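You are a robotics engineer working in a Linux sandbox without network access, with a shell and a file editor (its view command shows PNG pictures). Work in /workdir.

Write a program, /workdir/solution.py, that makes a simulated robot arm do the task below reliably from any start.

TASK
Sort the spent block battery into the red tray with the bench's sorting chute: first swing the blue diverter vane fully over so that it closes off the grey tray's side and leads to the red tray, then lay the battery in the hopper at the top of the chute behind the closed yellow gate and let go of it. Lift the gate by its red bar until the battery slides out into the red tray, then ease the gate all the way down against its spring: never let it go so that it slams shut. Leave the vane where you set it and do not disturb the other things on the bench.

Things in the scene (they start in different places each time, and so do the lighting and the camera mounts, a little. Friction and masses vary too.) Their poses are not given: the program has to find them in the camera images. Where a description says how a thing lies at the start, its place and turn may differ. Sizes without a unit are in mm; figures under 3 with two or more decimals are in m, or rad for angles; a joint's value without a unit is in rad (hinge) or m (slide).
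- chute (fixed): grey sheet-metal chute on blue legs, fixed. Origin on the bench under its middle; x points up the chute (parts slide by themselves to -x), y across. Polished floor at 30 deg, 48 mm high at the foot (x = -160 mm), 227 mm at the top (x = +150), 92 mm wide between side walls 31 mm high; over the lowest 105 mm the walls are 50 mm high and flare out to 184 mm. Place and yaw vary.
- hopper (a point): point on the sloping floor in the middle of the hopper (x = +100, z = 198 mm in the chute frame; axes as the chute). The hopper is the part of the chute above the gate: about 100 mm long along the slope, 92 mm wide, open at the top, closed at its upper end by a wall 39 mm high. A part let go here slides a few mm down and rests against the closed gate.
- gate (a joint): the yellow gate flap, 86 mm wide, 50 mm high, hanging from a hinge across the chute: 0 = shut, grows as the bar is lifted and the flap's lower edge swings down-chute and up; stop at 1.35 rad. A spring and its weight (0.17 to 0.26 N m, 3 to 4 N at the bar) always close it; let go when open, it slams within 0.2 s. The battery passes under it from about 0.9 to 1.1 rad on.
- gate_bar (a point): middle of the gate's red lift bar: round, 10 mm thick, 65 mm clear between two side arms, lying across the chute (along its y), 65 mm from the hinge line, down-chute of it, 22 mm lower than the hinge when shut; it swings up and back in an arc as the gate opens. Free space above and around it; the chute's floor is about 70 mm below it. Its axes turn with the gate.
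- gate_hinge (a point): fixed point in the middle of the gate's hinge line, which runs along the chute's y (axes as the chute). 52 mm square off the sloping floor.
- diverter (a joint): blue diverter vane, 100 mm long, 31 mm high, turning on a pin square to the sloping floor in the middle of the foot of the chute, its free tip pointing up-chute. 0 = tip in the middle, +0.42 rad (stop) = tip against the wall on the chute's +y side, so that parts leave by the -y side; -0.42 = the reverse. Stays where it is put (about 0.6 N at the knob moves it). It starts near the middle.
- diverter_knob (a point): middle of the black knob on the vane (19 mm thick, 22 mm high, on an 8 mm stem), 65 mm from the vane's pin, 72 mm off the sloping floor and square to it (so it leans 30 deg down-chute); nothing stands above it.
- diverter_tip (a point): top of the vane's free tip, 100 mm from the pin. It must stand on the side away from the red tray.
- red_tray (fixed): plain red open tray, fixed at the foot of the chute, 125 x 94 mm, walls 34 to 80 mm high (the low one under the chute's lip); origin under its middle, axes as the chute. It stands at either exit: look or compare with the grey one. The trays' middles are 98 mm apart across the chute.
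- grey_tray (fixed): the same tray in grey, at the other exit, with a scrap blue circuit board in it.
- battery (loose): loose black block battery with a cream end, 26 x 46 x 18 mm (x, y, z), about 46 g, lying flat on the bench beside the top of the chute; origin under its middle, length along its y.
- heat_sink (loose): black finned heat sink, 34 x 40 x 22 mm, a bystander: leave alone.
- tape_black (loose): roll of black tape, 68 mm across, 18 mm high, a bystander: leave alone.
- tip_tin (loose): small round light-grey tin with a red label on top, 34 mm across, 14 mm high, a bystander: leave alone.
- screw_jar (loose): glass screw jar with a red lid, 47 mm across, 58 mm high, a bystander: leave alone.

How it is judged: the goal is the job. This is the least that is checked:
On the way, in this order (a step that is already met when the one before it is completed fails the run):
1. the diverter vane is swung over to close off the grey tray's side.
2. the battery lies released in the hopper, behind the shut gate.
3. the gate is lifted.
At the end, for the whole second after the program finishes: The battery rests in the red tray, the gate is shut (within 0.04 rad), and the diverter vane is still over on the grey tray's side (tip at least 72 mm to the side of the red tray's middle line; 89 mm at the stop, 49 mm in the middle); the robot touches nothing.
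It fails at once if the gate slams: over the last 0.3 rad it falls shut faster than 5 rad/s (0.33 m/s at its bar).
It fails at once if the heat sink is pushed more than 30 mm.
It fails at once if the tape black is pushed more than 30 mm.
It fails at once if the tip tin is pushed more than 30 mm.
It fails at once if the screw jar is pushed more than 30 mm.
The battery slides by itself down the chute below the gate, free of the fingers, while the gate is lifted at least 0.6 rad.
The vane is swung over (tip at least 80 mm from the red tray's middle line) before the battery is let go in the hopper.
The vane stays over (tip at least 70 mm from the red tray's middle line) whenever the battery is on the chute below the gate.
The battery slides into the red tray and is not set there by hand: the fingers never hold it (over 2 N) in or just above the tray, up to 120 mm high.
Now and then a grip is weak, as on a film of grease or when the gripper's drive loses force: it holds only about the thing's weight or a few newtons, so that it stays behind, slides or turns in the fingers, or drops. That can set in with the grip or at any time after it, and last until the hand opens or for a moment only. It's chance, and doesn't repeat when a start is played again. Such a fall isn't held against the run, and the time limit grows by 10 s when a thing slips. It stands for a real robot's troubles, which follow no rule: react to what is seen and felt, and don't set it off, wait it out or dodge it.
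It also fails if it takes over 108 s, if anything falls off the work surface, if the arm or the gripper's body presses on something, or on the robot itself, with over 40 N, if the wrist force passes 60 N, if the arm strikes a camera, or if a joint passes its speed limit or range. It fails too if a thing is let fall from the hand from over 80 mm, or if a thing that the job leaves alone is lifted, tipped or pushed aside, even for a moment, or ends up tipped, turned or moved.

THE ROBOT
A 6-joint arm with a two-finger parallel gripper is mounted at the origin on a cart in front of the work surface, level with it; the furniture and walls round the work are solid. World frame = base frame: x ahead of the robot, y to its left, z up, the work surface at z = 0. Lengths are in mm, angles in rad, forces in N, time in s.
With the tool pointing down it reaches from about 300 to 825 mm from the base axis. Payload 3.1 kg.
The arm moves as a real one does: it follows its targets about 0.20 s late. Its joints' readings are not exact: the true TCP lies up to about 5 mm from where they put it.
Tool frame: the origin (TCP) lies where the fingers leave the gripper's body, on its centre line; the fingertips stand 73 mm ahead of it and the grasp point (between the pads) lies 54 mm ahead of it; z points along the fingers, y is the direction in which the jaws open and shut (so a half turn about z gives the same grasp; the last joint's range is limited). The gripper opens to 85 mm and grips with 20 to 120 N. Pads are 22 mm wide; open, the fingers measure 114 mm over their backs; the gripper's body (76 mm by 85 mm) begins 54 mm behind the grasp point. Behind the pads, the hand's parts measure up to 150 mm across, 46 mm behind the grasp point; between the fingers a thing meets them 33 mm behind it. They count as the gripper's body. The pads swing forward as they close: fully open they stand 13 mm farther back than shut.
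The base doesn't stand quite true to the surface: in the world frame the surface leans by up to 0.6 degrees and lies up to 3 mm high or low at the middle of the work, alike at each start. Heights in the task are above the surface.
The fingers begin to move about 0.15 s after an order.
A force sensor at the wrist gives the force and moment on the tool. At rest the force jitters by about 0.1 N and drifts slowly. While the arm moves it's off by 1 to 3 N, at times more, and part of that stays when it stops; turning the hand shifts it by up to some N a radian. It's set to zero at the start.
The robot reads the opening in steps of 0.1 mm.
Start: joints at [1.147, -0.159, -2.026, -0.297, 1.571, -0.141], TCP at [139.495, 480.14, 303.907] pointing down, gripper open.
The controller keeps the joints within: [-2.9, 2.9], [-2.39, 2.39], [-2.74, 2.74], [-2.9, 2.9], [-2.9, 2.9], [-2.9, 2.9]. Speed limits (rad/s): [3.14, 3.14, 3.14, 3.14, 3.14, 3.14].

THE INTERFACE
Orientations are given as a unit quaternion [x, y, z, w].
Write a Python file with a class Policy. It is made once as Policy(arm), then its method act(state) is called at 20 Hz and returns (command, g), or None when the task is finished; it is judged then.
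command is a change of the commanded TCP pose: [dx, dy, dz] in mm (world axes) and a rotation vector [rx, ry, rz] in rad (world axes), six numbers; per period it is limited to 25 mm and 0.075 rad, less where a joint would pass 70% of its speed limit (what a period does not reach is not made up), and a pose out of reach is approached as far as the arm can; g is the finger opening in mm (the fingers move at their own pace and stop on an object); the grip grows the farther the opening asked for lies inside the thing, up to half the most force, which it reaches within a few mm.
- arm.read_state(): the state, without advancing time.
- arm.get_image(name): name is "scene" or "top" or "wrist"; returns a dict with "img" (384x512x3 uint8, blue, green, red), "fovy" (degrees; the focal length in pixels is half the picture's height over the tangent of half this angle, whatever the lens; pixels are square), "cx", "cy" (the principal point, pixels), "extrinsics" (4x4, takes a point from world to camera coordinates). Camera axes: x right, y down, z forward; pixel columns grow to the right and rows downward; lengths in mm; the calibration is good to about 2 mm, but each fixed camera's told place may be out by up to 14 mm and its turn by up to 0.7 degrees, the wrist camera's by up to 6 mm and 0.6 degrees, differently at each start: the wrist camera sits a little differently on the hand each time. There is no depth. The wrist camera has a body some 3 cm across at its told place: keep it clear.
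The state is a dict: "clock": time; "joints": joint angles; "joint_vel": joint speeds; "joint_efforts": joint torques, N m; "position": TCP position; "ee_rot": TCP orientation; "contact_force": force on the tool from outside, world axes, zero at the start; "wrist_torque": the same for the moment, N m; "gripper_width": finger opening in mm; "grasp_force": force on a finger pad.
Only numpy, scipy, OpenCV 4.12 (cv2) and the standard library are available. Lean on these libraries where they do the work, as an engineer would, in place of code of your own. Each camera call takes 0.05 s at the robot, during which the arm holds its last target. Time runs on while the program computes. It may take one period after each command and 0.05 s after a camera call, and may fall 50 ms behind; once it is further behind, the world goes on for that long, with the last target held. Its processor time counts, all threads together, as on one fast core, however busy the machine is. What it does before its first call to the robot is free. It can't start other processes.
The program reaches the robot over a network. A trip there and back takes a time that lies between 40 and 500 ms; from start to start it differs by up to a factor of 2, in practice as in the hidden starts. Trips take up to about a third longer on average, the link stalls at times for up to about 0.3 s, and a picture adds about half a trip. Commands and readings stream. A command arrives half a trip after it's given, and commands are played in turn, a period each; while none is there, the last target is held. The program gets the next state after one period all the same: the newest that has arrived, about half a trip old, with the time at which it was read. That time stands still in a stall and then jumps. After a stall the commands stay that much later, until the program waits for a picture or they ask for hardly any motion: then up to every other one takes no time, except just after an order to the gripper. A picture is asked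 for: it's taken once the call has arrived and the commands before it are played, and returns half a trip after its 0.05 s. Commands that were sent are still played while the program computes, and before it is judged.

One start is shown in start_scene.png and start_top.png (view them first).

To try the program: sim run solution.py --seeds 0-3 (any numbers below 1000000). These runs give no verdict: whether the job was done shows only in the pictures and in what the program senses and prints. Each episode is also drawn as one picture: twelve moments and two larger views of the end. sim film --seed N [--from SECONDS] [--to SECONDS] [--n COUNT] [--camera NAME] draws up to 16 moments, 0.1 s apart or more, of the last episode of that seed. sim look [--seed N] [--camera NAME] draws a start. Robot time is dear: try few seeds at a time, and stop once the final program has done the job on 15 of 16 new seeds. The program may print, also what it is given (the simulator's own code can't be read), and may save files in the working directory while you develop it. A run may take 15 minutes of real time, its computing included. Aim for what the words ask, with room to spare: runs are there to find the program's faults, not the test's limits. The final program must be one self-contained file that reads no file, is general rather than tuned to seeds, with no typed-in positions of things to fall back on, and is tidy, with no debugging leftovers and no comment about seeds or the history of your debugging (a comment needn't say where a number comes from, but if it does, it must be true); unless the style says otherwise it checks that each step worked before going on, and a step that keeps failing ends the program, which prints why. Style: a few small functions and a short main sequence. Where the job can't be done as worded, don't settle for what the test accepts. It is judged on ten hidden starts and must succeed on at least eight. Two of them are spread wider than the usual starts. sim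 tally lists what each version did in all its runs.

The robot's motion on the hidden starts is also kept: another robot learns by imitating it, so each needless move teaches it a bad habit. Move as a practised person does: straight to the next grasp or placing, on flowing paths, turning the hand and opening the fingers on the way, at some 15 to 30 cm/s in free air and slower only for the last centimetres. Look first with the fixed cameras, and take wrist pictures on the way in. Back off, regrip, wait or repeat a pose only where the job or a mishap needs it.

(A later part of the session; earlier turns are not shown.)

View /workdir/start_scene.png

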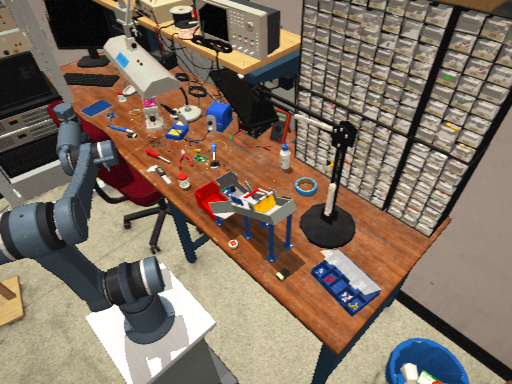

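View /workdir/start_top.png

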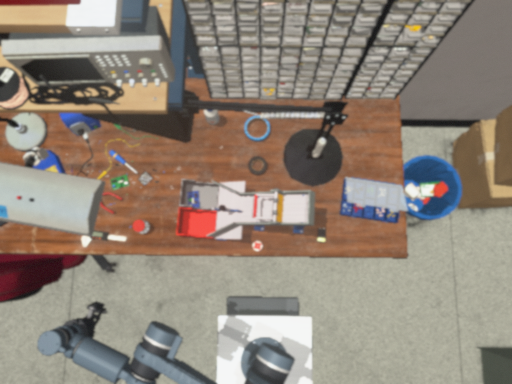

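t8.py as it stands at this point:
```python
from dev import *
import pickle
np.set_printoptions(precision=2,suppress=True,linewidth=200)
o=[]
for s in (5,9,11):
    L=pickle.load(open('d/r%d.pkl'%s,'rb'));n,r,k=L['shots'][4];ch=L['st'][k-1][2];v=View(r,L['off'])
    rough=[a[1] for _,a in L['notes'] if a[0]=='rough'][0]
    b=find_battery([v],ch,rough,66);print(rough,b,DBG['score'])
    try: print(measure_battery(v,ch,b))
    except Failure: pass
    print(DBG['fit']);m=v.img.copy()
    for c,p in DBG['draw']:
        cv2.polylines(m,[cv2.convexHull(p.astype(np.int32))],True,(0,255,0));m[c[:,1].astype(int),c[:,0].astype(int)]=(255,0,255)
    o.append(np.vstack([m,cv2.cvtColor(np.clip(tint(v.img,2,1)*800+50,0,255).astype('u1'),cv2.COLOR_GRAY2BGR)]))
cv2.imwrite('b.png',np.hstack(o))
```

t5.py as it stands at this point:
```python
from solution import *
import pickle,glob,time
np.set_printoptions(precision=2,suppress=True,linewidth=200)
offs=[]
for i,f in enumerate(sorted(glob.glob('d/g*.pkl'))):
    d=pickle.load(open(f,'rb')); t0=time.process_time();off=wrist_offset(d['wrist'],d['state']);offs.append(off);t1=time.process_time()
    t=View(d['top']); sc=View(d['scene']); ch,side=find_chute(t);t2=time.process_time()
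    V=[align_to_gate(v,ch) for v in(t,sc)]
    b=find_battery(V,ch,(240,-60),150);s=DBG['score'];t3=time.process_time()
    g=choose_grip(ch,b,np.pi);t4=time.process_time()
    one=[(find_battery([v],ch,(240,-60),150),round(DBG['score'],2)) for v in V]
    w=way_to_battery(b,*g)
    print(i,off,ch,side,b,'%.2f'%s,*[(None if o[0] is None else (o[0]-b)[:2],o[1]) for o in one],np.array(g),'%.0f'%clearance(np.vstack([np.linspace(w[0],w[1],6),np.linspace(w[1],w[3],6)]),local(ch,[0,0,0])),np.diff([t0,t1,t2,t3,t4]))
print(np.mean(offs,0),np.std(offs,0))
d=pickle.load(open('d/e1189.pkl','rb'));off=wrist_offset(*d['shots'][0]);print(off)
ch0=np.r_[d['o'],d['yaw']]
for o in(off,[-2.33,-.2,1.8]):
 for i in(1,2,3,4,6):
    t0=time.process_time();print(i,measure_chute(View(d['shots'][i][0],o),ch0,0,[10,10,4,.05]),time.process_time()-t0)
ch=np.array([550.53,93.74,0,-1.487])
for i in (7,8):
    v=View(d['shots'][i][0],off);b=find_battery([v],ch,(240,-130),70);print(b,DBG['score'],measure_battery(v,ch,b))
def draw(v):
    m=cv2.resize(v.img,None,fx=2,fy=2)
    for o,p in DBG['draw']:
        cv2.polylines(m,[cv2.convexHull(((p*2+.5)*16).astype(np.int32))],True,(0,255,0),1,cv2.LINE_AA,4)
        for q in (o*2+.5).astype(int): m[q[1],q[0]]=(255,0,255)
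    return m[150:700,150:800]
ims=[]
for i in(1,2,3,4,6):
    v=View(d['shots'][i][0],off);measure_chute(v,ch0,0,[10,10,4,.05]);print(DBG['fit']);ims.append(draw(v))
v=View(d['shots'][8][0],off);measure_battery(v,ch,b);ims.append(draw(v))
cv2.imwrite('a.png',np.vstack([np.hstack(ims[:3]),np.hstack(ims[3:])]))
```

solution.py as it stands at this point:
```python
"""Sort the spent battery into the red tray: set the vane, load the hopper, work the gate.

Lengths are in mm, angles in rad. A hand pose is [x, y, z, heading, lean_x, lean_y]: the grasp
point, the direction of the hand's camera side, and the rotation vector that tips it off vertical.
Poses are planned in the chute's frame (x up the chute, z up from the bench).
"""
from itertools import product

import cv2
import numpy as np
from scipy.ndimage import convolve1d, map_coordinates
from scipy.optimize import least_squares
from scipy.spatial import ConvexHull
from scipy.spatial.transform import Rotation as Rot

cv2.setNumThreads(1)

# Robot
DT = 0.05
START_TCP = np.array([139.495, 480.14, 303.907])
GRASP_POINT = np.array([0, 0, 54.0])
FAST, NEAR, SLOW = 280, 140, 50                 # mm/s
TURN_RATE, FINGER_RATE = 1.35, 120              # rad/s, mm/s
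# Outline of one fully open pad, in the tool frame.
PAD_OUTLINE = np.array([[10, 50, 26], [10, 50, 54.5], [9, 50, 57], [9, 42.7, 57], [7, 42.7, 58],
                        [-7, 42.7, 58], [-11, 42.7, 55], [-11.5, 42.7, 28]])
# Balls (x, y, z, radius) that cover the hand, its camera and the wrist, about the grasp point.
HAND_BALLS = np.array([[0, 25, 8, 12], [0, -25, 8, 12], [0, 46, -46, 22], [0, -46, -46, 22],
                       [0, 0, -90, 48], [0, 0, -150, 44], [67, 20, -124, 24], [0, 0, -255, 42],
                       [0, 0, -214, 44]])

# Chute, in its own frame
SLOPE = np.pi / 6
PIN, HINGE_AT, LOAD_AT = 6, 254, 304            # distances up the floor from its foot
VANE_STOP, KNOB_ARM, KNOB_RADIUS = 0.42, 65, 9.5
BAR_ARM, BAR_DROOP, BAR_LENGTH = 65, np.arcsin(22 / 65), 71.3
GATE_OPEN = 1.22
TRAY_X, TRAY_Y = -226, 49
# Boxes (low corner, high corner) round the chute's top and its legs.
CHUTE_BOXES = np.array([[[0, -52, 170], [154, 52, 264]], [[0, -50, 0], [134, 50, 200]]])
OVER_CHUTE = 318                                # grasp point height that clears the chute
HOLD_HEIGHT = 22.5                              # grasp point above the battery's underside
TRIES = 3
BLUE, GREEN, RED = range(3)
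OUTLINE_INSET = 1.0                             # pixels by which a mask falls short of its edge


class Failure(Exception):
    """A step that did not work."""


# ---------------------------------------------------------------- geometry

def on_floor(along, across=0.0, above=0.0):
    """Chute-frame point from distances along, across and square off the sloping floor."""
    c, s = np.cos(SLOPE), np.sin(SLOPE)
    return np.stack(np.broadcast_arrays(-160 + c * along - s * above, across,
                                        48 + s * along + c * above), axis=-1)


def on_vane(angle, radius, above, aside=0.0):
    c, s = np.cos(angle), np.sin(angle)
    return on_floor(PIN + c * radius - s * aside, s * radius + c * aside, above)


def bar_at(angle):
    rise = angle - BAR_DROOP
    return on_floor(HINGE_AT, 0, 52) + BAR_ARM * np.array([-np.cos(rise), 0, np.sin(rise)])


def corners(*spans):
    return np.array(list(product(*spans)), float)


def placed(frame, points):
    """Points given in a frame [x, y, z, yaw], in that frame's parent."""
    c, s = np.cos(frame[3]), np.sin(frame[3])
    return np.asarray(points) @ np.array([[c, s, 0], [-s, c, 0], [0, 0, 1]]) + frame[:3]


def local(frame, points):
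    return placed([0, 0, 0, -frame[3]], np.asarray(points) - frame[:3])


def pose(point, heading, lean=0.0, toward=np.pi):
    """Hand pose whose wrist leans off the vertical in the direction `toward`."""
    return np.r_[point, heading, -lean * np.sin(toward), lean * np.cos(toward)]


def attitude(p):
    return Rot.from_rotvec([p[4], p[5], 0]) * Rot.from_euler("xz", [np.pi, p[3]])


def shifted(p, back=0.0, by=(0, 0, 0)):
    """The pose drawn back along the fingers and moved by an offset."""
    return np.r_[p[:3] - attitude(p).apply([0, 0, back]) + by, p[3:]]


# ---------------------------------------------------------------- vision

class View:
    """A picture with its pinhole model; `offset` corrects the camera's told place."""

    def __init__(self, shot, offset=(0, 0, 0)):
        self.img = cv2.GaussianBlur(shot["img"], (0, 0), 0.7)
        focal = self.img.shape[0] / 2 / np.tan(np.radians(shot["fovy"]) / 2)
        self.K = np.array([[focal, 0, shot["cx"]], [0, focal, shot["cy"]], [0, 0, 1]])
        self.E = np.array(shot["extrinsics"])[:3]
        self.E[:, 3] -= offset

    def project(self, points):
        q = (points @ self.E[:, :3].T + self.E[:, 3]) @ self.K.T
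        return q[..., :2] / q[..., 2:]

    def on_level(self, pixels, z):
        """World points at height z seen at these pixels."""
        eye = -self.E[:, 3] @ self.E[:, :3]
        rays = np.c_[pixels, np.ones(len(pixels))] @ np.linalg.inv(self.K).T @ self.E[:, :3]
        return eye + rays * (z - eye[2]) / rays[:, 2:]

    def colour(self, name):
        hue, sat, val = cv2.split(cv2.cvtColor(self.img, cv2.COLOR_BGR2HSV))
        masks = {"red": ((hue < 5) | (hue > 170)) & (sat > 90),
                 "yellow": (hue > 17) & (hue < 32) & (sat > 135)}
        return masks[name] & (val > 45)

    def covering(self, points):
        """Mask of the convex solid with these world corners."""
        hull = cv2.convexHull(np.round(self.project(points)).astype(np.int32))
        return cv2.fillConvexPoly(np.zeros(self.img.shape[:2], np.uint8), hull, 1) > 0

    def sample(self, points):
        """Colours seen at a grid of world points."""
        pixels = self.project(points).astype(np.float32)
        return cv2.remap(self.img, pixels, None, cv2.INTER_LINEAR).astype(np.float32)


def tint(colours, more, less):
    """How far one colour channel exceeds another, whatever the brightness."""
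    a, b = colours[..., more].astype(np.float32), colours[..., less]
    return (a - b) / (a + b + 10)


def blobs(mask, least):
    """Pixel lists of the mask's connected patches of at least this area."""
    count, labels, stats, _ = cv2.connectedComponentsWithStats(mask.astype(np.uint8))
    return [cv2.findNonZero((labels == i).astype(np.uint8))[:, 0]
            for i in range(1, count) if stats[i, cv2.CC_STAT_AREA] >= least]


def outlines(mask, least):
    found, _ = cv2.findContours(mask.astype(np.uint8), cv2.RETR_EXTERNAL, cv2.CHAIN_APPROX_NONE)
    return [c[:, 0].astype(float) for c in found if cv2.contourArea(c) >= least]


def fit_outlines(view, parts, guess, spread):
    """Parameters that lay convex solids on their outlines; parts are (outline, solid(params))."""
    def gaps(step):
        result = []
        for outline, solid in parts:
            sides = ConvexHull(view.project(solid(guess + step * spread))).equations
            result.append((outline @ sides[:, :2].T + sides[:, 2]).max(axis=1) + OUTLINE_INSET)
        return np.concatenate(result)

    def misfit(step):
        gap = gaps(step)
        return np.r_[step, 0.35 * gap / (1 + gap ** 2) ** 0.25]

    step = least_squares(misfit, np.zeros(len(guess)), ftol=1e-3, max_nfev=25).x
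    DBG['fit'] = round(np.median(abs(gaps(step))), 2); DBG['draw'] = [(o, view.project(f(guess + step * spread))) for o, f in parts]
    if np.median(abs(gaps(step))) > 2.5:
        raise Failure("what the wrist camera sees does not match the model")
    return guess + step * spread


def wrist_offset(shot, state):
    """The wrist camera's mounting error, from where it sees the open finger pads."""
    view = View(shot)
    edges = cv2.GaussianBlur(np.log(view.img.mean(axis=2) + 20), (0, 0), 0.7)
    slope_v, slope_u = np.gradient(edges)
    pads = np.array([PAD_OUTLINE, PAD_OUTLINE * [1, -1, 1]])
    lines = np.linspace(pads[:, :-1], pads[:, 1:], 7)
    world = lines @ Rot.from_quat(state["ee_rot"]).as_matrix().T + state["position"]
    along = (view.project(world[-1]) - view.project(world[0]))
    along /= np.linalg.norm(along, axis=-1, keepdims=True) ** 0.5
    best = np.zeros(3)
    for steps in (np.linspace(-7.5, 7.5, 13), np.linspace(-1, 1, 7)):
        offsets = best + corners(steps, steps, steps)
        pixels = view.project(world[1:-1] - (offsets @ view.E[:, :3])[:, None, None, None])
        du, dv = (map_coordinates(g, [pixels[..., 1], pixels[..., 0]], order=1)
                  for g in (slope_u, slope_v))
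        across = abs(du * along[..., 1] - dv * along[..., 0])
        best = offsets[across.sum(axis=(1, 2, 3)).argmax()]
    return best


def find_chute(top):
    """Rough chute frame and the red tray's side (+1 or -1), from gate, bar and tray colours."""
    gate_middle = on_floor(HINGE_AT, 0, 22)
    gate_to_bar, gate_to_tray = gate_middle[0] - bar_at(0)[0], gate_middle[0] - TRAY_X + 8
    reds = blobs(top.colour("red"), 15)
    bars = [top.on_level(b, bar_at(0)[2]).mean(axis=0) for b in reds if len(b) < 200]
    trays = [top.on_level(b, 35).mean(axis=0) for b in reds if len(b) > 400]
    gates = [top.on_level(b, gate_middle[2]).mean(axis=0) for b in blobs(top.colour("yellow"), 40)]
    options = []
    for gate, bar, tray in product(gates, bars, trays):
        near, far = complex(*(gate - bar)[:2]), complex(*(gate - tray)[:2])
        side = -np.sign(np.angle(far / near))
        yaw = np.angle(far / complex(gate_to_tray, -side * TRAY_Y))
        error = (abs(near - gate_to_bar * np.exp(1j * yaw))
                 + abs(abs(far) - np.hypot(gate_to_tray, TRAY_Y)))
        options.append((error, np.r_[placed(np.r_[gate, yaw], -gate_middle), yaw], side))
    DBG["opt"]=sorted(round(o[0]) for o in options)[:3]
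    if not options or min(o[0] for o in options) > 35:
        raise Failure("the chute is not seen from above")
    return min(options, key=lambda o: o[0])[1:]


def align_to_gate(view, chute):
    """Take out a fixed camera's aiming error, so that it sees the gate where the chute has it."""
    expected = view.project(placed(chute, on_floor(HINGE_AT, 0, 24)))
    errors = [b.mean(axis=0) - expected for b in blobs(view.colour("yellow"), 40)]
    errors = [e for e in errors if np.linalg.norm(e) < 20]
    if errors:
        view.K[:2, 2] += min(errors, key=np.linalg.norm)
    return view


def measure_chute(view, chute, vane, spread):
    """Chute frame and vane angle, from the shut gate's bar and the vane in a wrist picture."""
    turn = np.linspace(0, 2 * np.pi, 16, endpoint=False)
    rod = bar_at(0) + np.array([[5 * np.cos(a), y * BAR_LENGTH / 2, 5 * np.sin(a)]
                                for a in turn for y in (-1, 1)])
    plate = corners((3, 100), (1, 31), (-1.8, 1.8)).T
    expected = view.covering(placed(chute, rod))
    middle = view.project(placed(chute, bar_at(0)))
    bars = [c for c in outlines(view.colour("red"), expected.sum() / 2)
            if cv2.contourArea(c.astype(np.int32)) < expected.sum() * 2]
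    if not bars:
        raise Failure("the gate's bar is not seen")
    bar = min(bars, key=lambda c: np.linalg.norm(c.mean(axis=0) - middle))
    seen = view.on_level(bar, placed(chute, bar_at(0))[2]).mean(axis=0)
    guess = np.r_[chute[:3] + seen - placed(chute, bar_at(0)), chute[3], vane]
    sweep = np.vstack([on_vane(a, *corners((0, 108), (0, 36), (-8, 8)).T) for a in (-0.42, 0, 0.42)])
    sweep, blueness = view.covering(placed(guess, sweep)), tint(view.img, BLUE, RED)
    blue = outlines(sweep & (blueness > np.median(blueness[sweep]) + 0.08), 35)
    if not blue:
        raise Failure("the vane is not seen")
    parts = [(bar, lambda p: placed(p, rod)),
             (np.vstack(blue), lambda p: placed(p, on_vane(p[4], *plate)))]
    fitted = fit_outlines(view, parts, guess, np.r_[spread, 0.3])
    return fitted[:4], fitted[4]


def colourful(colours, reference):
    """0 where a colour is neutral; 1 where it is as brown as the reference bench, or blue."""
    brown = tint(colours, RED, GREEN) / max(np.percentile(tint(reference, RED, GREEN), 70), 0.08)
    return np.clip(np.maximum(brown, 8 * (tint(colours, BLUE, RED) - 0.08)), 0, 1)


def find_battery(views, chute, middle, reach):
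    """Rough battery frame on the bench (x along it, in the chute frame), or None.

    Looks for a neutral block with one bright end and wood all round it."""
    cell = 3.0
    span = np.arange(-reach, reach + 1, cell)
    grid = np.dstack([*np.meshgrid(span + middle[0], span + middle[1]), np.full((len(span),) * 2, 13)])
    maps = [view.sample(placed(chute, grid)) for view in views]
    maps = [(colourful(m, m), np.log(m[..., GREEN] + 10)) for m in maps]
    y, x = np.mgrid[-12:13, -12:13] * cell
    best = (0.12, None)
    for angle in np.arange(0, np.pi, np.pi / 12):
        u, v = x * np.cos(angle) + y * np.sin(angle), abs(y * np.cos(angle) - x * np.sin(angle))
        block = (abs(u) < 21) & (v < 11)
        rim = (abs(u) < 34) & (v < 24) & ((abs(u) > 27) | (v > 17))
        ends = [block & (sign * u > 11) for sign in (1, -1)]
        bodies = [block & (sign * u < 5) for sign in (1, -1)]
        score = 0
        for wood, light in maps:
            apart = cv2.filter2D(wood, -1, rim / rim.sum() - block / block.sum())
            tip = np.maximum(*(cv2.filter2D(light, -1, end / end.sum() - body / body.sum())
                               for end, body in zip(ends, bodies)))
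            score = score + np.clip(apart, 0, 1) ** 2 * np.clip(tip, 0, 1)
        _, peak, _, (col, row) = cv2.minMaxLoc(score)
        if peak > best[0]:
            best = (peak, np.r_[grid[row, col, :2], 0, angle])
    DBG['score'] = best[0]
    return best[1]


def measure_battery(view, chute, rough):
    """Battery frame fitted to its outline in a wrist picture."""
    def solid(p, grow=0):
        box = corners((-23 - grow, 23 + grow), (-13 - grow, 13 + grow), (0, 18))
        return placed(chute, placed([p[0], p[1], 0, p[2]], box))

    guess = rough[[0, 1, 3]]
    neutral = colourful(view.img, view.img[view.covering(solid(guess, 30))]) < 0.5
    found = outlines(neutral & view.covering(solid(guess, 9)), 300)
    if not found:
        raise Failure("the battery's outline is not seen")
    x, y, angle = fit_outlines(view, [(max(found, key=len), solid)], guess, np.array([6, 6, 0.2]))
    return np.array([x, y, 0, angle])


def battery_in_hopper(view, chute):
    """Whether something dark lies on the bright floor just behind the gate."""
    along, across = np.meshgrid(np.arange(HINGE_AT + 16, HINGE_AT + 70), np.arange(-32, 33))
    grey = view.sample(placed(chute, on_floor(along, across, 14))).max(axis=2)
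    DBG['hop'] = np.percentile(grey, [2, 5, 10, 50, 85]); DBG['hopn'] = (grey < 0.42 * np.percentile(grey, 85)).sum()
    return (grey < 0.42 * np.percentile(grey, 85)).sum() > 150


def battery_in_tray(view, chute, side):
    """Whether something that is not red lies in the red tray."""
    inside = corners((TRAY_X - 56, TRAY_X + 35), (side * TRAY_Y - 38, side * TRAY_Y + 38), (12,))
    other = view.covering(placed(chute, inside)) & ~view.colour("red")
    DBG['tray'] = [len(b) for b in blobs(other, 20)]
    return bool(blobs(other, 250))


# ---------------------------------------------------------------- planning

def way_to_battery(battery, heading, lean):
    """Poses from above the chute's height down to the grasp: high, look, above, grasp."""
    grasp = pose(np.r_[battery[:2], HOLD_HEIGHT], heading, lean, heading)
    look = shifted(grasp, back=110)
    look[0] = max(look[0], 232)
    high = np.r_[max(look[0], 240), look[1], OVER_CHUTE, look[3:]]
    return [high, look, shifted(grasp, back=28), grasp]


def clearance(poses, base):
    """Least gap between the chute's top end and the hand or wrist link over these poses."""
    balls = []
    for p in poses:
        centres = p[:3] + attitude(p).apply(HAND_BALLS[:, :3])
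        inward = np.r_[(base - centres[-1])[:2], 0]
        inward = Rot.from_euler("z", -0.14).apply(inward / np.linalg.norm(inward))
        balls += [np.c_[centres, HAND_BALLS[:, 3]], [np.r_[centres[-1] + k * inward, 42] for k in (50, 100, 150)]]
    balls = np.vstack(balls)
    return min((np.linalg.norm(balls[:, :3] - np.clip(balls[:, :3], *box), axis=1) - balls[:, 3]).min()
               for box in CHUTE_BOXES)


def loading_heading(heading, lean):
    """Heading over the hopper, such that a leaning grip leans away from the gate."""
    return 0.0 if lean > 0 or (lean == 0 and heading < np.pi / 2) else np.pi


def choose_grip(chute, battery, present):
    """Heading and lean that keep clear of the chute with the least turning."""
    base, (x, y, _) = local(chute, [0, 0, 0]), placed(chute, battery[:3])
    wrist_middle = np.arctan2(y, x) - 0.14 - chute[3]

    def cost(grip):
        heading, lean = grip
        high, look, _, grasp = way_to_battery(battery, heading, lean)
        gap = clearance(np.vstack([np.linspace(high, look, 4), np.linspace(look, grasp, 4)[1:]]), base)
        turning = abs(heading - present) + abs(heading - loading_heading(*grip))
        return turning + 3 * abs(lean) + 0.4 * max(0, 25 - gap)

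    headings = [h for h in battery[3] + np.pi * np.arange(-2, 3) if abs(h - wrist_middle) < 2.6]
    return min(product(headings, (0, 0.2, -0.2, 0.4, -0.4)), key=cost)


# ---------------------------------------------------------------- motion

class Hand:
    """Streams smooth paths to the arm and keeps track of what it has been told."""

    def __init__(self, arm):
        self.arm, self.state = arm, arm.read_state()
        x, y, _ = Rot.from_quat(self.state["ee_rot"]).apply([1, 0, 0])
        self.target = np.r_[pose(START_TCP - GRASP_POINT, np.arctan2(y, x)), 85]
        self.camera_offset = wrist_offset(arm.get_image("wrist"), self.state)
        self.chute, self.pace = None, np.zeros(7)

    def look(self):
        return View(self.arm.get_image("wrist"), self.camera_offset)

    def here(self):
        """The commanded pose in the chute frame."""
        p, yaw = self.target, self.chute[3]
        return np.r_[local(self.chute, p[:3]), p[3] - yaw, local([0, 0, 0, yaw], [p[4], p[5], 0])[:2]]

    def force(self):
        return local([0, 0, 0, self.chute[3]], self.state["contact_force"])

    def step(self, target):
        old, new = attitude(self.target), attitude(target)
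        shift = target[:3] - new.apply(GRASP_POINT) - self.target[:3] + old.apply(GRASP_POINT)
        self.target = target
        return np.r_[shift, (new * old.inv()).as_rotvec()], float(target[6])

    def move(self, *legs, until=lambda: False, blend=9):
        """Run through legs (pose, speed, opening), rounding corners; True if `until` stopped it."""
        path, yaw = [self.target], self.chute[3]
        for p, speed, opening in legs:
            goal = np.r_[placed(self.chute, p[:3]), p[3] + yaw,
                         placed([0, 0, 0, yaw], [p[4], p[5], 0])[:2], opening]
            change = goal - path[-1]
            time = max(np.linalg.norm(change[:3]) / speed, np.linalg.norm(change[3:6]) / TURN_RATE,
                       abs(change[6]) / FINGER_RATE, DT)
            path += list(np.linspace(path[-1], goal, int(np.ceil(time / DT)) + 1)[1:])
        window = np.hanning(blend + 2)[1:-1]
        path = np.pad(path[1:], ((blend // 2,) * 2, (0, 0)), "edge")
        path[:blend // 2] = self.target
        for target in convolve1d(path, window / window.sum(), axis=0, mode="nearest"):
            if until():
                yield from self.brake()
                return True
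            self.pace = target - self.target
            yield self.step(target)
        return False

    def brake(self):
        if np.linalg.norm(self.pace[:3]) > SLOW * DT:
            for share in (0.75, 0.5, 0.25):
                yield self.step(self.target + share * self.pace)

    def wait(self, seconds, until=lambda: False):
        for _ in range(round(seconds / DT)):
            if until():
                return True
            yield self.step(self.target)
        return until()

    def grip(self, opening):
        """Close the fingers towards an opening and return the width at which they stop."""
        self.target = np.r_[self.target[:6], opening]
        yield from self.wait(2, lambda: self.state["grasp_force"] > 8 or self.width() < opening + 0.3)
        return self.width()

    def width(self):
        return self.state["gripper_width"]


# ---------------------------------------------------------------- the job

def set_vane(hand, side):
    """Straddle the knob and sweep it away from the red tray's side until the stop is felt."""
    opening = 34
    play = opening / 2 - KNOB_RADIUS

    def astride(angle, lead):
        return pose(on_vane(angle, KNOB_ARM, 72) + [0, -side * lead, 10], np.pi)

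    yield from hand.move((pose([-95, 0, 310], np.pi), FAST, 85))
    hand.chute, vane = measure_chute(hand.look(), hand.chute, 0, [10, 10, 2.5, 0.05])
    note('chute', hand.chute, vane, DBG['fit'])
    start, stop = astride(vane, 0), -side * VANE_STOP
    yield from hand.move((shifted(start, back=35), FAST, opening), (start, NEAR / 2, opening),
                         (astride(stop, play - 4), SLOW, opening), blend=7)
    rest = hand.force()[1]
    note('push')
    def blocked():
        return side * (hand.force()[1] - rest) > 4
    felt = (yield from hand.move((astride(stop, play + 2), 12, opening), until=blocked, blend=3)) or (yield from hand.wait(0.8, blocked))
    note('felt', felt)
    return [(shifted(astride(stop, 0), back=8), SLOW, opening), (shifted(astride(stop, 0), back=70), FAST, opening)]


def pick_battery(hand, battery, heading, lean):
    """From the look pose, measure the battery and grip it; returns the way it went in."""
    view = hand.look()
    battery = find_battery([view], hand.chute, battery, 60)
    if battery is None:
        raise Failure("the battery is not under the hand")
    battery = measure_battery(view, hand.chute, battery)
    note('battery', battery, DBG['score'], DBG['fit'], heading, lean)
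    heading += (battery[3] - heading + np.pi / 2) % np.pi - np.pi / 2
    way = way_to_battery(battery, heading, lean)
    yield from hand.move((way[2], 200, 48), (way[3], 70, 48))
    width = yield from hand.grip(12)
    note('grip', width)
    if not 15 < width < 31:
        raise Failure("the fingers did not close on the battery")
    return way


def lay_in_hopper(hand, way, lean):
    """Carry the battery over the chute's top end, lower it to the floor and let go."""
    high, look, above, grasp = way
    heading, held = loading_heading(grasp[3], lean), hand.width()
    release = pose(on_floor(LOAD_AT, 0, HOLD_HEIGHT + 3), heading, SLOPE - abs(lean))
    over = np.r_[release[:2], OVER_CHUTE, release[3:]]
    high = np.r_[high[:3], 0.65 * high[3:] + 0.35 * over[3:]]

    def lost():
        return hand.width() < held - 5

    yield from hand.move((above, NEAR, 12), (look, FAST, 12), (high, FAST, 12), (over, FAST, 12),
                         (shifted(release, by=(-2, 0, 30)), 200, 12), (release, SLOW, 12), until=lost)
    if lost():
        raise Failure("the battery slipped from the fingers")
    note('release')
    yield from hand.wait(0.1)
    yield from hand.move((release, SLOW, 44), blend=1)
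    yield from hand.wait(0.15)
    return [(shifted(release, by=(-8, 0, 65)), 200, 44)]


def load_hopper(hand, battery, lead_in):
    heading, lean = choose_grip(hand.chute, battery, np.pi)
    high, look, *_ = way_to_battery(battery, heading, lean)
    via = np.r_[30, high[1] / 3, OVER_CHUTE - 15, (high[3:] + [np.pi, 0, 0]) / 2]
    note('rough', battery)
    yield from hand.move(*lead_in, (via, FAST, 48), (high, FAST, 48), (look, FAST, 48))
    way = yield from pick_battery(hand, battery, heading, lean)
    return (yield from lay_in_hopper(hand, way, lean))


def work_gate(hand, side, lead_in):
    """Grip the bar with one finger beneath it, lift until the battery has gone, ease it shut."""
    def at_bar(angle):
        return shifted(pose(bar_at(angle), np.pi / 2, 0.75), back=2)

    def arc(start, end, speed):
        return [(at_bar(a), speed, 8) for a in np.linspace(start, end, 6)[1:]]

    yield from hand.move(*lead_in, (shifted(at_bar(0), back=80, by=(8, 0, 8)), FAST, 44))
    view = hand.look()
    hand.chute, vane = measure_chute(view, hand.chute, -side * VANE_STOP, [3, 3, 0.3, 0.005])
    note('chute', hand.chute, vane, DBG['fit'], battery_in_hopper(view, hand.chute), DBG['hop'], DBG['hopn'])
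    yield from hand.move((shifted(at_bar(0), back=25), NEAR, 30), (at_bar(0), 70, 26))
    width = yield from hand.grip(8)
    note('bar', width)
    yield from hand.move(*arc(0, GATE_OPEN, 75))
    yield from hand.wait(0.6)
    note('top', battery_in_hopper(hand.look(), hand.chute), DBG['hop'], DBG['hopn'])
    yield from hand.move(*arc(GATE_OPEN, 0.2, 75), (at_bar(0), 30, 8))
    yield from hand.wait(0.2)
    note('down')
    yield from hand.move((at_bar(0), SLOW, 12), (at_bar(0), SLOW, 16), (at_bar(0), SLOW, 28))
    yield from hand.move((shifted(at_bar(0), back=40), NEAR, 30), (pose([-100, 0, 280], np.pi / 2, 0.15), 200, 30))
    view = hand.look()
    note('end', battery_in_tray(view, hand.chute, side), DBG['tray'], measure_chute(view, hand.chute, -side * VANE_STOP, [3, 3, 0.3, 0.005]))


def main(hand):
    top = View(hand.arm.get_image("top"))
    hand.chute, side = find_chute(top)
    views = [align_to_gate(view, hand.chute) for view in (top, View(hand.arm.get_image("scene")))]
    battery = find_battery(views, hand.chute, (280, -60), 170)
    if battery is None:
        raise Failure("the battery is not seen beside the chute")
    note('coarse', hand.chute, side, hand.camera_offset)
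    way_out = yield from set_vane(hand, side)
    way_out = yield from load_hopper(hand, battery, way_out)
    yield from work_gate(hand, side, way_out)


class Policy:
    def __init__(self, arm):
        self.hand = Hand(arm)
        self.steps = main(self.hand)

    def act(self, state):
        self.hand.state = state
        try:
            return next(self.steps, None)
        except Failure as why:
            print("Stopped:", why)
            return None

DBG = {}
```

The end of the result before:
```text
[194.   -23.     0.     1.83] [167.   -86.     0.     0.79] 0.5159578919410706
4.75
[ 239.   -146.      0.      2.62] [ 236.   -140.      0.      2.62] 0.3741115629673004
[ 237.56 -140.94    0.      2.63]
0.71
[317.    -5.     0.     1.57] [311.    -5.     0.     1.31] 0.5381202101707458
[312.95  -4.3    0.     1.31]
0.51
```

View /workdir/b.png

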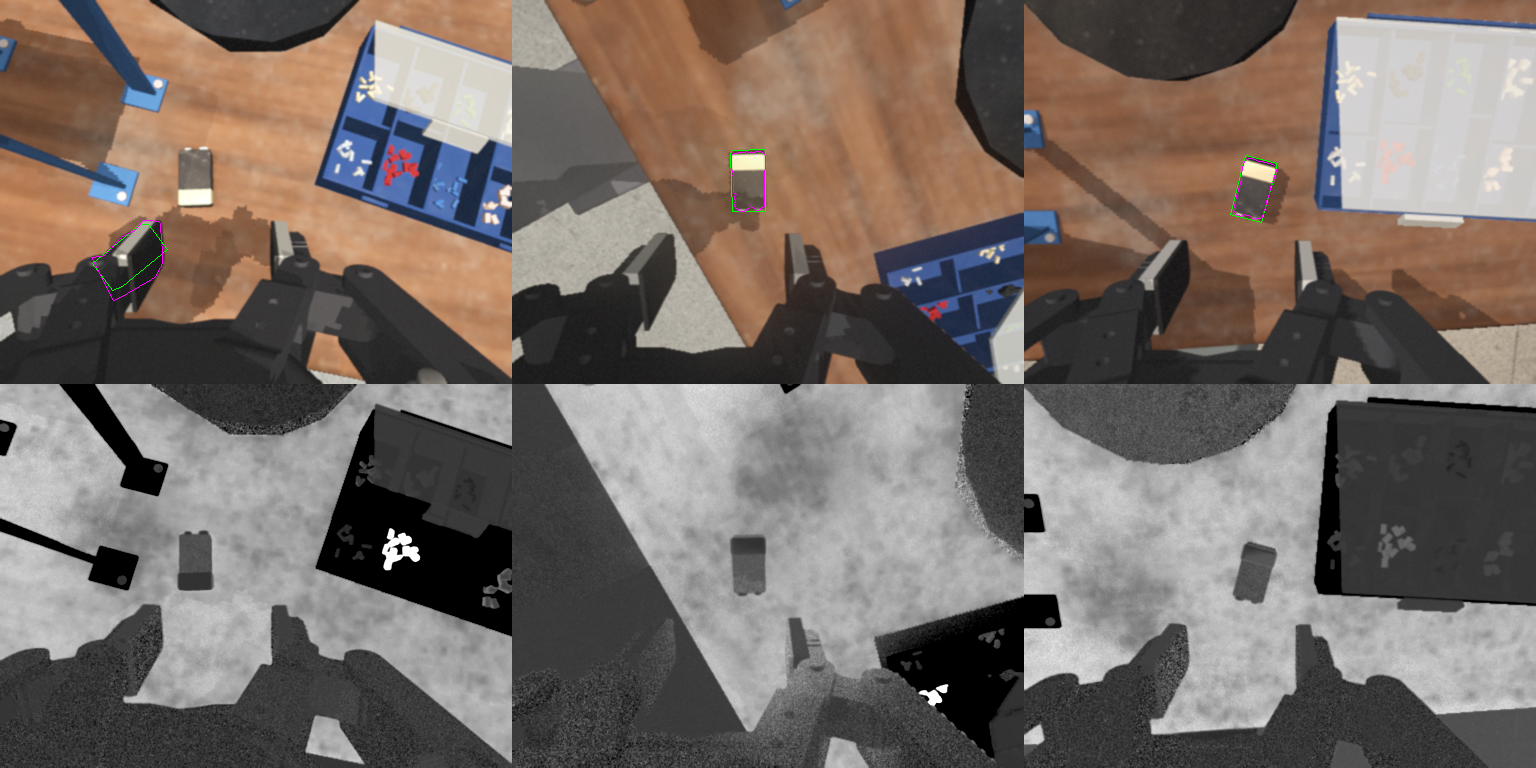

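```bash
cd /workdir; python3 - <<'E'
s=open('dev.py').read()
def rep(a,b):
    global s
    assert s.count(a)==1,a
    s=s.replace(a,b)
rep('''        self.E[:, 3] -= offset
''','''        self.E[:, 3] -= offset
        self.hidden = np.zeros(self.img.shape[:2], bool)
''')
rep('''        """Colours seen at a grid of world points."""
        pixels = self.project(points).astype(np.float32)
        return cv2.remap(self.img, pixels, None, cv2.INTER_LINEAR).astype(np.float32)
''','''        """Colours seen at a grid of world points; the median colour where they are out of sight."""
        pixels = self.project(points).astype(np.float32)
        colours = cv2.remap(self.img, pixels, None, cv2.INTER_LINEAR).astype(np.float32)
        seen = cv2.remap((~self.hidden).astype(np.uint8), pixels, None, cv2.INTER_NEAREST) > 0
        if seen.any():
            colours[~seen] = np.median(colours[seen], axis=0)
        return colours
''')
rep('''    span = np.arange(-reach, reach + 1, cell)
''','''    span = np.arange(-reach - 36, reach + 37, cell)
''')
rep('''        _, peak, _, (col, row) = cv2.minMaxLoc(score)
        if peak > best[0]:
            best = (peak, np.r_[grid[row, col, :2], 0, angle])''','''        _, peak, _, (col, row) = cv2.minMaxLoc(score[12:-12, 12:-12])
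        if peak > best[0]:
            best = (peak, np.r_[grid[row + 12, col + 12, :2], 0, angle])''')
rep('''    neutral = colourful(view.img, view.img[view.covering(solid(guess, 30))]) < 0.5
    found = outlines(neutral & view.covering(solid(guess, 9)), 300)
    if not found:
        raise Failure("the battery's outline is not seen")
''','''    labels = np.full(view.hidden.shape, cv2.GC_BGD, np.uint8)
    for grow, label in ((7, cv2.GC_PR_BGD), (0, cv2.GC_PR_FGD), (-8, cv2.GC_FGD)):
        labels[view.covering(solid(guess, grow))] = label
    left, top, width, height = cv2.boundingRect(view.covering(solid(guess, 14)).astype(np.uint8))
    window = np.s_[top:top + height, left:left + width]
    labels[window], *_ = cv2.grabCut(view.img[window], labels[window].copy(), None, None, None, 2,
                                     cv2.GC_INIT_WITH_MASK)
    found = outlines(np.isin(labels, (cv2.GC_FGD, cv2.GC_PR_FGD)), 0)
''')
rep('''        self.camera_offset = wrist_offset(arm.get_image("wrist"), self.state)
''','''        shot = arm.get_image("wrist")
        tool = np.eye(4)
        tool[:3] = np.c_[Rot.from_quat(self.state["ee_rot"]).as_matrix(), self.state["position"]]
        shot = {**shot, "extrinsics": shot["extrinsics"] @ tool}
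        self.camera_offset = wrist_offset(View(shot))
        self.tool_view = View(shot, self.camera_offset)
''')
rep('''        return View(self.arm.get_image("wrist"), self.camera_offset)
''','''        """A wrist picture, with the parts that the hand itself covers marked as hidden."""
        view, gap = View(self.arm.get_image("wrist"), self.camera_offset), self.target[6] / 2 - 2
        for across, ahead in (((gap, 110), 74), ((-gap, -110), 74), ((-50, 50), 25)):
            view.hidden |= self.tool_view.covering(corners((-14, 14), across, (0, ahead)))
        return view
''')
rep('''def wrist_offset(shot, state):
    """The wrist camera's mounting error, from where it sees the open finger pads."""
    view = View(shot)
''','''def wrist_offset(view):
    """The wrist camera's mounting error, from a view of the open pads in the tool frame."""
''')
rep('''    world = lines @ Rot.from_quat(state["ee_rot"]).as_matrix().T + state["position"]
    along = (view.project(world[-1]) - view.project(world[0]))
''','''    along = view.project(lines[-1]) - view.project(lines[0])
''')
rep('world[1:-1]','lines[1:-1]')
rep('''def sight_battery(hand, rough):''','''def sight_battery(hand, rough, reach):''')
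rep('hand.chute, rough, 66)','hand.chute, rough, reach)')
rep('''    for _ in range(TRIES):
        yield from hand.move(*legs, (look, FAST, 48))
        battery = sight_battery(hand, battery)
        turn = (battery[3] - heading + np.pi / 2) % np.pi - np.pi / 2
        if abs(turn) > 0.5:
            raise BatteryLost("the battery has turned")
        way = way_to_battery(battery, heading + turn, lean)
''','''    for _ in range(TRIES):
        yield from hand.move(*legs, (look, FAST, 48))
        seen = sight_battery(hand, battery)
        turn = (seen[3] - heading + np.pi / 2) % np.pi - np.pi / 2
        if abs(turn) > 0.6:
            raise BatteryLost("the battery has turned")
        way = way_to_battery(seen, heading + turn, lean)
''')
rep('def sight_battery(hand, rough, reach):','def sight_battery(hand, rough):')
rep('hand.chute, rough, reach)','hand.chute, rough, 24)')
rep('(1.2, 2.7, 4.2, 5.7)','(1, 3, 5, 7)')
rep('np.linspace(start, end, 6)[1:]]','np.linspace(start, end, 9)[1:]]')
rep('arc(0, GATE_OPEN, 80)','arc(0, GATE_OPEN, 66)');rep('arc(GATE_OPEN, 0.15, 80)','arc(GATE_OPEN, 0.15, 66)')
rep('''            hand.order_fingers(44)
            yield from hand.wait(0.25)''','''            yield from hand.wait(0.1)
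            hand.order_fingers(44)
            yield from hand.wait(0.15)''')
rep('(280, -60), 170)','(290, -60), 140)')
open('dev.py','w').write(s)
E
sed -i 's/from solution/from dev/; s/off=wrist_offset(d\[.wrist.\],d\[.state.\])/off=np.zeros(3)/; s/(240,-60),150/(290,-60),140/g' t5.py; sed -i '/^print(np.mean(offs/,$d' t5.py; python3 t5.py | cut -c1-220; sed -i 's/rough,66/rough,24/' t8.py; time python3 t8.py
```

View /workdir/b.png

```text
0 [0. 0. 0.] [499.09 -19.    -0.    -1.73] -1.0 [210.   -50.     0.     2.62] 0.74 (array([0., 3.]), 0.42) (array([ 3., -3.]), 0.45) [ 2.62 -0.4 ] 31 [0.   0.01 0.07 0.01]
1 [0. 0. 0.] [547.04 105.92  -0.    -1.45] -1.0 [273.   -80.     0.     1.57] 0.73 (array([-6.,  6.]), 0.45) (array([ 3., -3.]), 0.56) [1.57 0.  ] 56 [0.   0.01 0.07 0.01]
2 [0. 0. 0.] [553.91  71.12  -0.    -1.71] -1.0 [201.   -59.     0.     1.05] 0.26 (array([-6.,  6.]), 0.14) (array([3., 0.]), 0.23) [1.05 0.4 ] 14 [0.   0.01 0.06 0.  ]
3 [0. 0. 0.] [562.26  71.35  -0.    -1.55] -1.0 [270.   -62.     0.     2.62] 0.87 (array([0., 3.]), 0.41) (array([0., 0.]), 0.5) [2.62 0.  ] 44 [0.   0.01 0.07 0.01]
4 [0. 0. 0.] [507.78  72.5   -0.    -1.71] -1.0 [222.   -35.     0.     1.05] 0.64 (array([-3.,  0.]), 0.44) (array([ 6., -3.]), 0.41) [1.05 0.4 ] 31 [0.   0.01 0.07 0.  ]
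5 [0. 0. 0.] [515.63  24.93  -0.    -1.65] 1.0 [195.   -23.     0.     1.57] 0.76 (array([-6.,  3.]), 0.31) (array([0., 0.]), 0.55) [ 1.57 -0.2 ] -7 [0.   0.01 0.07 0.  ]
6 [0. 0. 0.] [508.03  84.44  -0.    -1.61] 1.0 [198.   -29.     0.     0.26] 0.42 (array([0., 0.]), 0.22) (array([ 0., -3.]), 0.22) [0.26 0.2 ] 24 [0.   0.01 0.06 0.01]
7 [0. 0. 0.] [479.83  38.4   -0.    -1.68] 1.0 [222.   -11.     0.     2.88] 0.64 (array([0., 3.]), 0.54) (array([ 3., -6.]), 0.5) [ 2.88 -0.4 ] 37 [0.   0.01 0.06 0.01]
8 [0. 0. 0.] [514.03  81.75  -0.    -1.71] 1.0 [204.   -32.     0.     1.31] 0.59 (array([-3.,  3.]), 0.33) (array([0., 0.]), 0.32) [1.31 0.2 ] 6 [0.   0.01 0.06 0.  ]
9 [0. 0. 0.] [569.48 100.    -0.    -1.5 ] 1.0 [ 240.   -146.      0.      2.62] 0.66 (array([-3.,  3.]), 0.45) (array([ 3., -3.]), 0.45) [2.62 0.  ] 34 [0.   0.01 0.07 0.01]
10 [0. 0. 0.] [540.91  58.22  -0.    -1.69] -1.0 [210.   -35.     0.     1.57] 0.50 (array([-3.,  0.]), 0.36) (array([ 6., -6.]), 0.35) [1.57 0.  ] 8 [0.   0.01 0.07 0.  ]
11 [0. 0. 0.] [528.55  99.4   -0.    -1.66] 1.0 [315.    -5.     0.     1.57] 0.75 (array([0., 3.]), 0.41) (array([ 3., -3.]), 0.41) [1.57 0.  ] 82 [0.   0.01 0.07 0.  ]
12 [0. 0. 0.] [532.59  77.23  -0.    -1.69] -1.0 [258. -11.   0.   0.] 0.95 (array([-3.,  0.]), 0.54) (array([ 3., -3.]), 0.6) [ 3.14 -0.2 ] 40 [0.   0.01 0.07 0.01]
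13 [0. 0. 0.] [525.84  52.77  -0.    -1.66] -1.0 [375.   -77.     0.     1.83] 0.65 (array([-6.,  6.]), 0.43) (array([ 3., -3.]), 0.58) [1.83 0.  ] 145 [0.   0.01 0.07 0.01]
14 [0. 0. 0.] [508.    63.51  -0.    -1.47] 1.0 [ 219.   -116.      0.      1.83] 0.64 (array([-3.,  3.]), 0.43) (array([ 0., -6.]), 0.36) [1.83 0.  ] 46 [0.   0.01 0.06 0.01]
15 [0. 0. 0.] [475.3   90.46  -0.    -1.61] 1.0 [201.   -41.     0.     0.26] 0.69 (array([0., 3.]), 0.31) (array([ 3., -3.]), 0.52) [0.26 0.2 ] 29 [0.   0.01 0.06 0.01]
16 [0. 0. 0.] [477.16 106.01  -0.    -1.62] -1.0 [384.   -38.     0.     2.09] 0.78 (array([6., 3.]), 0.49) (array([-3.,  0.]), 0.48) [2.09 0.  ] 130 [0.   0.01 0.06 0.01]
17 [0. 0. 0.] [492.14  79.16  -0.    -1.61] 1.0 [294.   -80.     0.     1.05] 0.82 (array([-3.,  3.]), 0.4) (array([3., 0.]), 0.5) [1.05 0.  ] 78 [0.   0.01 0.07 0.  ]
18 [0. 0. 0.] [545.62  66.41  -0.    -1.71] 1.0 [258.    -2.     0.     2.36] 0.62 (array([-3.,  3.]), 0.45) (array([ 6., -3.]), 0.42) [2.36 0.  ] 40 [0.   0.01 0.07 0.01]
19 [0. 0. 0.] [556.37  78.    -0.    -1.6 ] -1.0 [249.   -23.     0.     1.31] 0.55 (array([-3.,  3.]), 0.49) (array([ 6., -9.]), 0.52) [1.31 0.  ] 29 [0.   0.01 0.07 0.  ]
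[194.   -23.     0.     1.83] [194.   -17.     0.     1.83] 0.4633224904537201
[191.68 -18.31   0.     1.86]
0.3
[ 239.   -146.      0.      2.62] [ 236.   -140.      0.      2.62] 0.37728047370910645
[ 236.75 -140.56    0.      2.64]
0.54
[317.    -5.     0.     1.57] [311.    -5.     0.     1.31] 0.535879909992218
[313.11  -3.95   0.     1.33]
0.43

real	0m0.569s
user	0m1.056s
sys	0m0.072s
```

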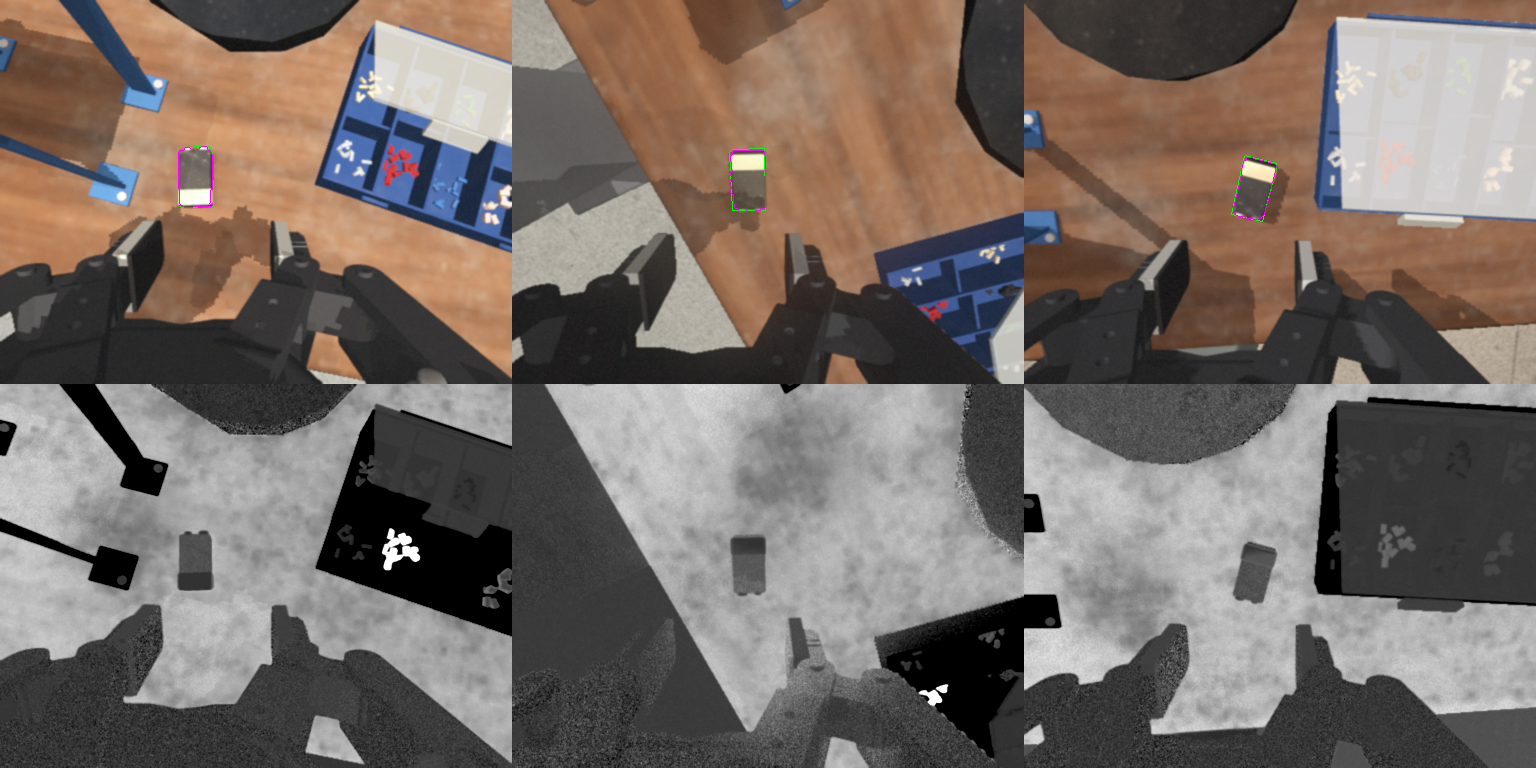

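```bash
cd /workdir; python3 - <<'E'
s=open('dev.py').read()
def rep(a,b):
    global s
    assert s.count(a)==1,a
    s=s.replace(a,b)
rep('''[[0, 25, 8, 12], [0, -25, 8, 12], [0, 46, -46, 22], [0, -46, -46, 22],
                       [0, 0, -90, 48], [0, 0, -150, 44], [67, 20, -124, 24], [0, 0, -255, 42],
                       [0, 0, -214, 44]]''','''[[0, 32, 4, 14], [0, -32, 4, 14], [0, 49, -46, 22], [0, -49, -46, 22],
                       [0, 0, -90, 48], [0, 0, -150, 42], [67, 20, -124, 24], [0, 0, -255, 40],
                       [0, 0, -214, 40]]''')
rep('k * inward, 42]','k * inward, 40]')
i=s.index('def choose_grip');j=s.index('# ---------------------------------------------------------------- motion')
s=s[:i]+'''def choose_grip(chute, battery, present):
    """Heading, lean and span of the grip that keeps clear of the chute with the least turning.

    The battery is taken by its sides, or by its ends where the chute leaves no room for that."""
    base, (x, y, _) = local(chute, [0, 0, 0]), placed(chute, battery[:3])
    wrist_middle = np.arctan2(y, x) - 0.14 - chute[3]

    def cost(grip):
        heading, lean, span = grip
        high, look, _, grasp = way_to_battery(battery, heading, lean)
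        gap = clearance(np.vstack([np.linspace(high, look, 4), np.linspace(look, grasp, 4)[1:]]), base)
        turning = abs(heading - present) + abs(heading - loading_heading(heading, lean))
        return turning + 3 * abs(lean) + 4 * (span > 26) + 0.5 * max(0, 25 - gap)

    grips = [(battery[3] + k * np.pi / 2, lean, 46 if k % 2 else 26)
             for k in range(-4, 5) for lean in (0, 0.2, -0.2, 0.4, -0.4)]
    return min((grip for grip in grips if abs(grip[0] - wrist_middle) < 2.6), key=cost)


'''+s[j:]
rep('''    size = 26 if hand.width() > 21 else 18      # lying flat or on its side
''','''    size = min((18, 26, 46), key=lambda side: abs(side - 1.5 - hand.width()))
''')
i=s.index('def load_hopper');j=s.index('def search_battery')
s=s[:i]+'''def load_hopper(hand, battery, legs):
    """Pick the battery off the bench and let go of it in the hopper."""
    heading, lean, span = choose_grip(hand.chute, battery, hand.here()[3])
    high, look, *_ = way_to_battery(battery, heading, lean)
    opening = span + 22
    note('rough', battery, heading, lean, span)
    if hand.here()[0] < 0:
        past_gate = np.r_[40, high[1] / 3, OVER_CHUTE - 15, (high + hand.here())[3:] / 2]
        legs = legs + [(past_gate, FAST, opening)]
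    legs = legs + [(high, FAST, opening)]
    for _ in range(TRIES):
        yield from hand.move(*legs, (look, FAST, opening))
        seen = sight_battery(hand, battery)
        turn = (seen[3] - battery[3] + np.pi / 2) % np.pi - np.pi / 2
        if abs(turn) > 0.6:
            raise BatteryLost("the battery has turned")
        way = way_to_battery(seen, heading + turn, lean)
        yield from hand.move((way[2], 200, opening), (way[3], 70, opening))
        gripped = (yield from hand.grip(12, span, 20)) and span - 12 < hand.width() < span + 4
        note('grip', gripped, hand.width(), hand.squeeze())
        if gripped and (yield from carry_to_hopper(hand, way, lean)):
            note('release')
            yield from hand.wait(0.1)
            hand.order_fingers(span + 9)
            yield from hand.wait(0.15)
            return [(shifted(hand.here(), by=(-8, 0, 62)), 200, span + 9)]
        if hand.here()[2] > 220:
            raise BatteryLost("the battery fell from the fingers")
        print("The grip on the battery did not hold; taking it again.")
        hand.order_fingers(opening)
        yield from hand.wait(0.25)
        legs = [(way[2], NEAR, opening)] if hand.here()[2] < way[2][2] else []
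    raise Failure("the battery cannot be held")


'''+s[j:]
rep('HINGE_AT + 16, HINGE_AT + 70','HINGE_AT + 16, HINGE_AT + 60');rep('np.percentile(grey, 8)','np.percentile(grey, 6)')
open('dev.py','w').write(s)
E
cat > t9.py <<'E'
from dev import *
import time
ch=np.array([520,70,0,-1.62])
for x,y in((180,-20),(190,-20),(200,-50),(215,-20),(190,-90),(170,-110),(240,0),(190,30)):
    r=[];t=time.process_time()
    for a in np.arange(0,np.pi,np.pi/8):
        b=np.array([x,y,0,a]);g=choose_grip(ch,b,np.pi);w=way_to_battery(b,*g[:2])
        r.append('%4.0f %4.1f %d c%3.0f'%(np.degrees(g[0]),g[1],g[2],clearance(np.vstack([np.linspace(w[0],w[1],8),np.linspace(w[1],w[3],8)]),local(ch,[0,0,0]))))
    print(x,y,' |'.join(r),round((time.process_time()-t)/8,3))
E
python3 t9.py
```

```text
180 -20    0  0.4 26 c 30 |  22  0.4 26 c 18 | 135 -0.4 46 c  7 | -22  0.4 46 c 18 |   0  0.4 46 c 30 |  22  0.4 46 c 18 | 135 -0.4 26 c  7 | -22  0.4 26 c 18 0.011
190 -20    0  0.4 26 c 40 |  22  0.4 26 c 28 |  45  0.4 26 c 12 | -22  0.4 46 c 28 |   0  0.4 46 c 40 |  22  0.4 46 c 28 | 135 -0.4 26 c 16 | -22  0.4 26 c 28 0.011
200 -50    0  0.2 26 c 30 |  22  0.2 26 c 29 |  45  0.4 26 c 22 | -22  0.2 46 c 29 |   0  0.2 46 c 30 | 112 -0.4 26 c 23 | 135 -0.4 26 c 27 | -22  0.2 26 c 29 0.01
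215 -20  180 -0.4 26 c 24 |  22  0.2 26 c 31 |  45  0.4 26 c 30 | 158 -0.4 46 c 33 | 180 -0.4 46 c 24 | 112 -0.4 26 c 21 | 135 -0.2 26 c 24 | 158 -0.4 26 c 33 0.01
190 -90    0  0.2 26 c 33 |  22  0.4 26 c 30 | -45  0.2 46 c 39 | -22  0.2 46 c 37 |  90 -0.2 26 c 28 | 112 -0.4 26 c 29 | -45  0.2 26 c 39 | -22  0.2 26 c 37 0.01
170 -110    0  0.2 26 c 24 | 112 -0.4 46 c 25 | -45  0.2 46 c 39 |  68 -0.2 26 c 28 |  90 -0.4 26 c 34 | 112 -0.4 26 c 25 | -45  0.2 26 c 39 | -22  0.2 26 c 37 0.01
240 0  180 -0.4 26 c 49 | 202 -0.4 26 c 42 |  45  0.2 26 c 33 | 158 -0.2 46 c 33 | 180 -0.4 46 c 49 | 112 -0.2 26 c 30 | 135 -0.2 26 c 48 | 158 -0.2 26 c 33 0.01
190 30    0  0.4 26 c 35 |  22  0.4 26 c 15 | 135 -0.4 46 c 12 | -22  0.4 46 c 28 |   0  0.4 46 c 35 |  22  0.4 46 c 15 | 135 -0.4 26 c 12 | -22  0.4 26 c 28 0.01
```

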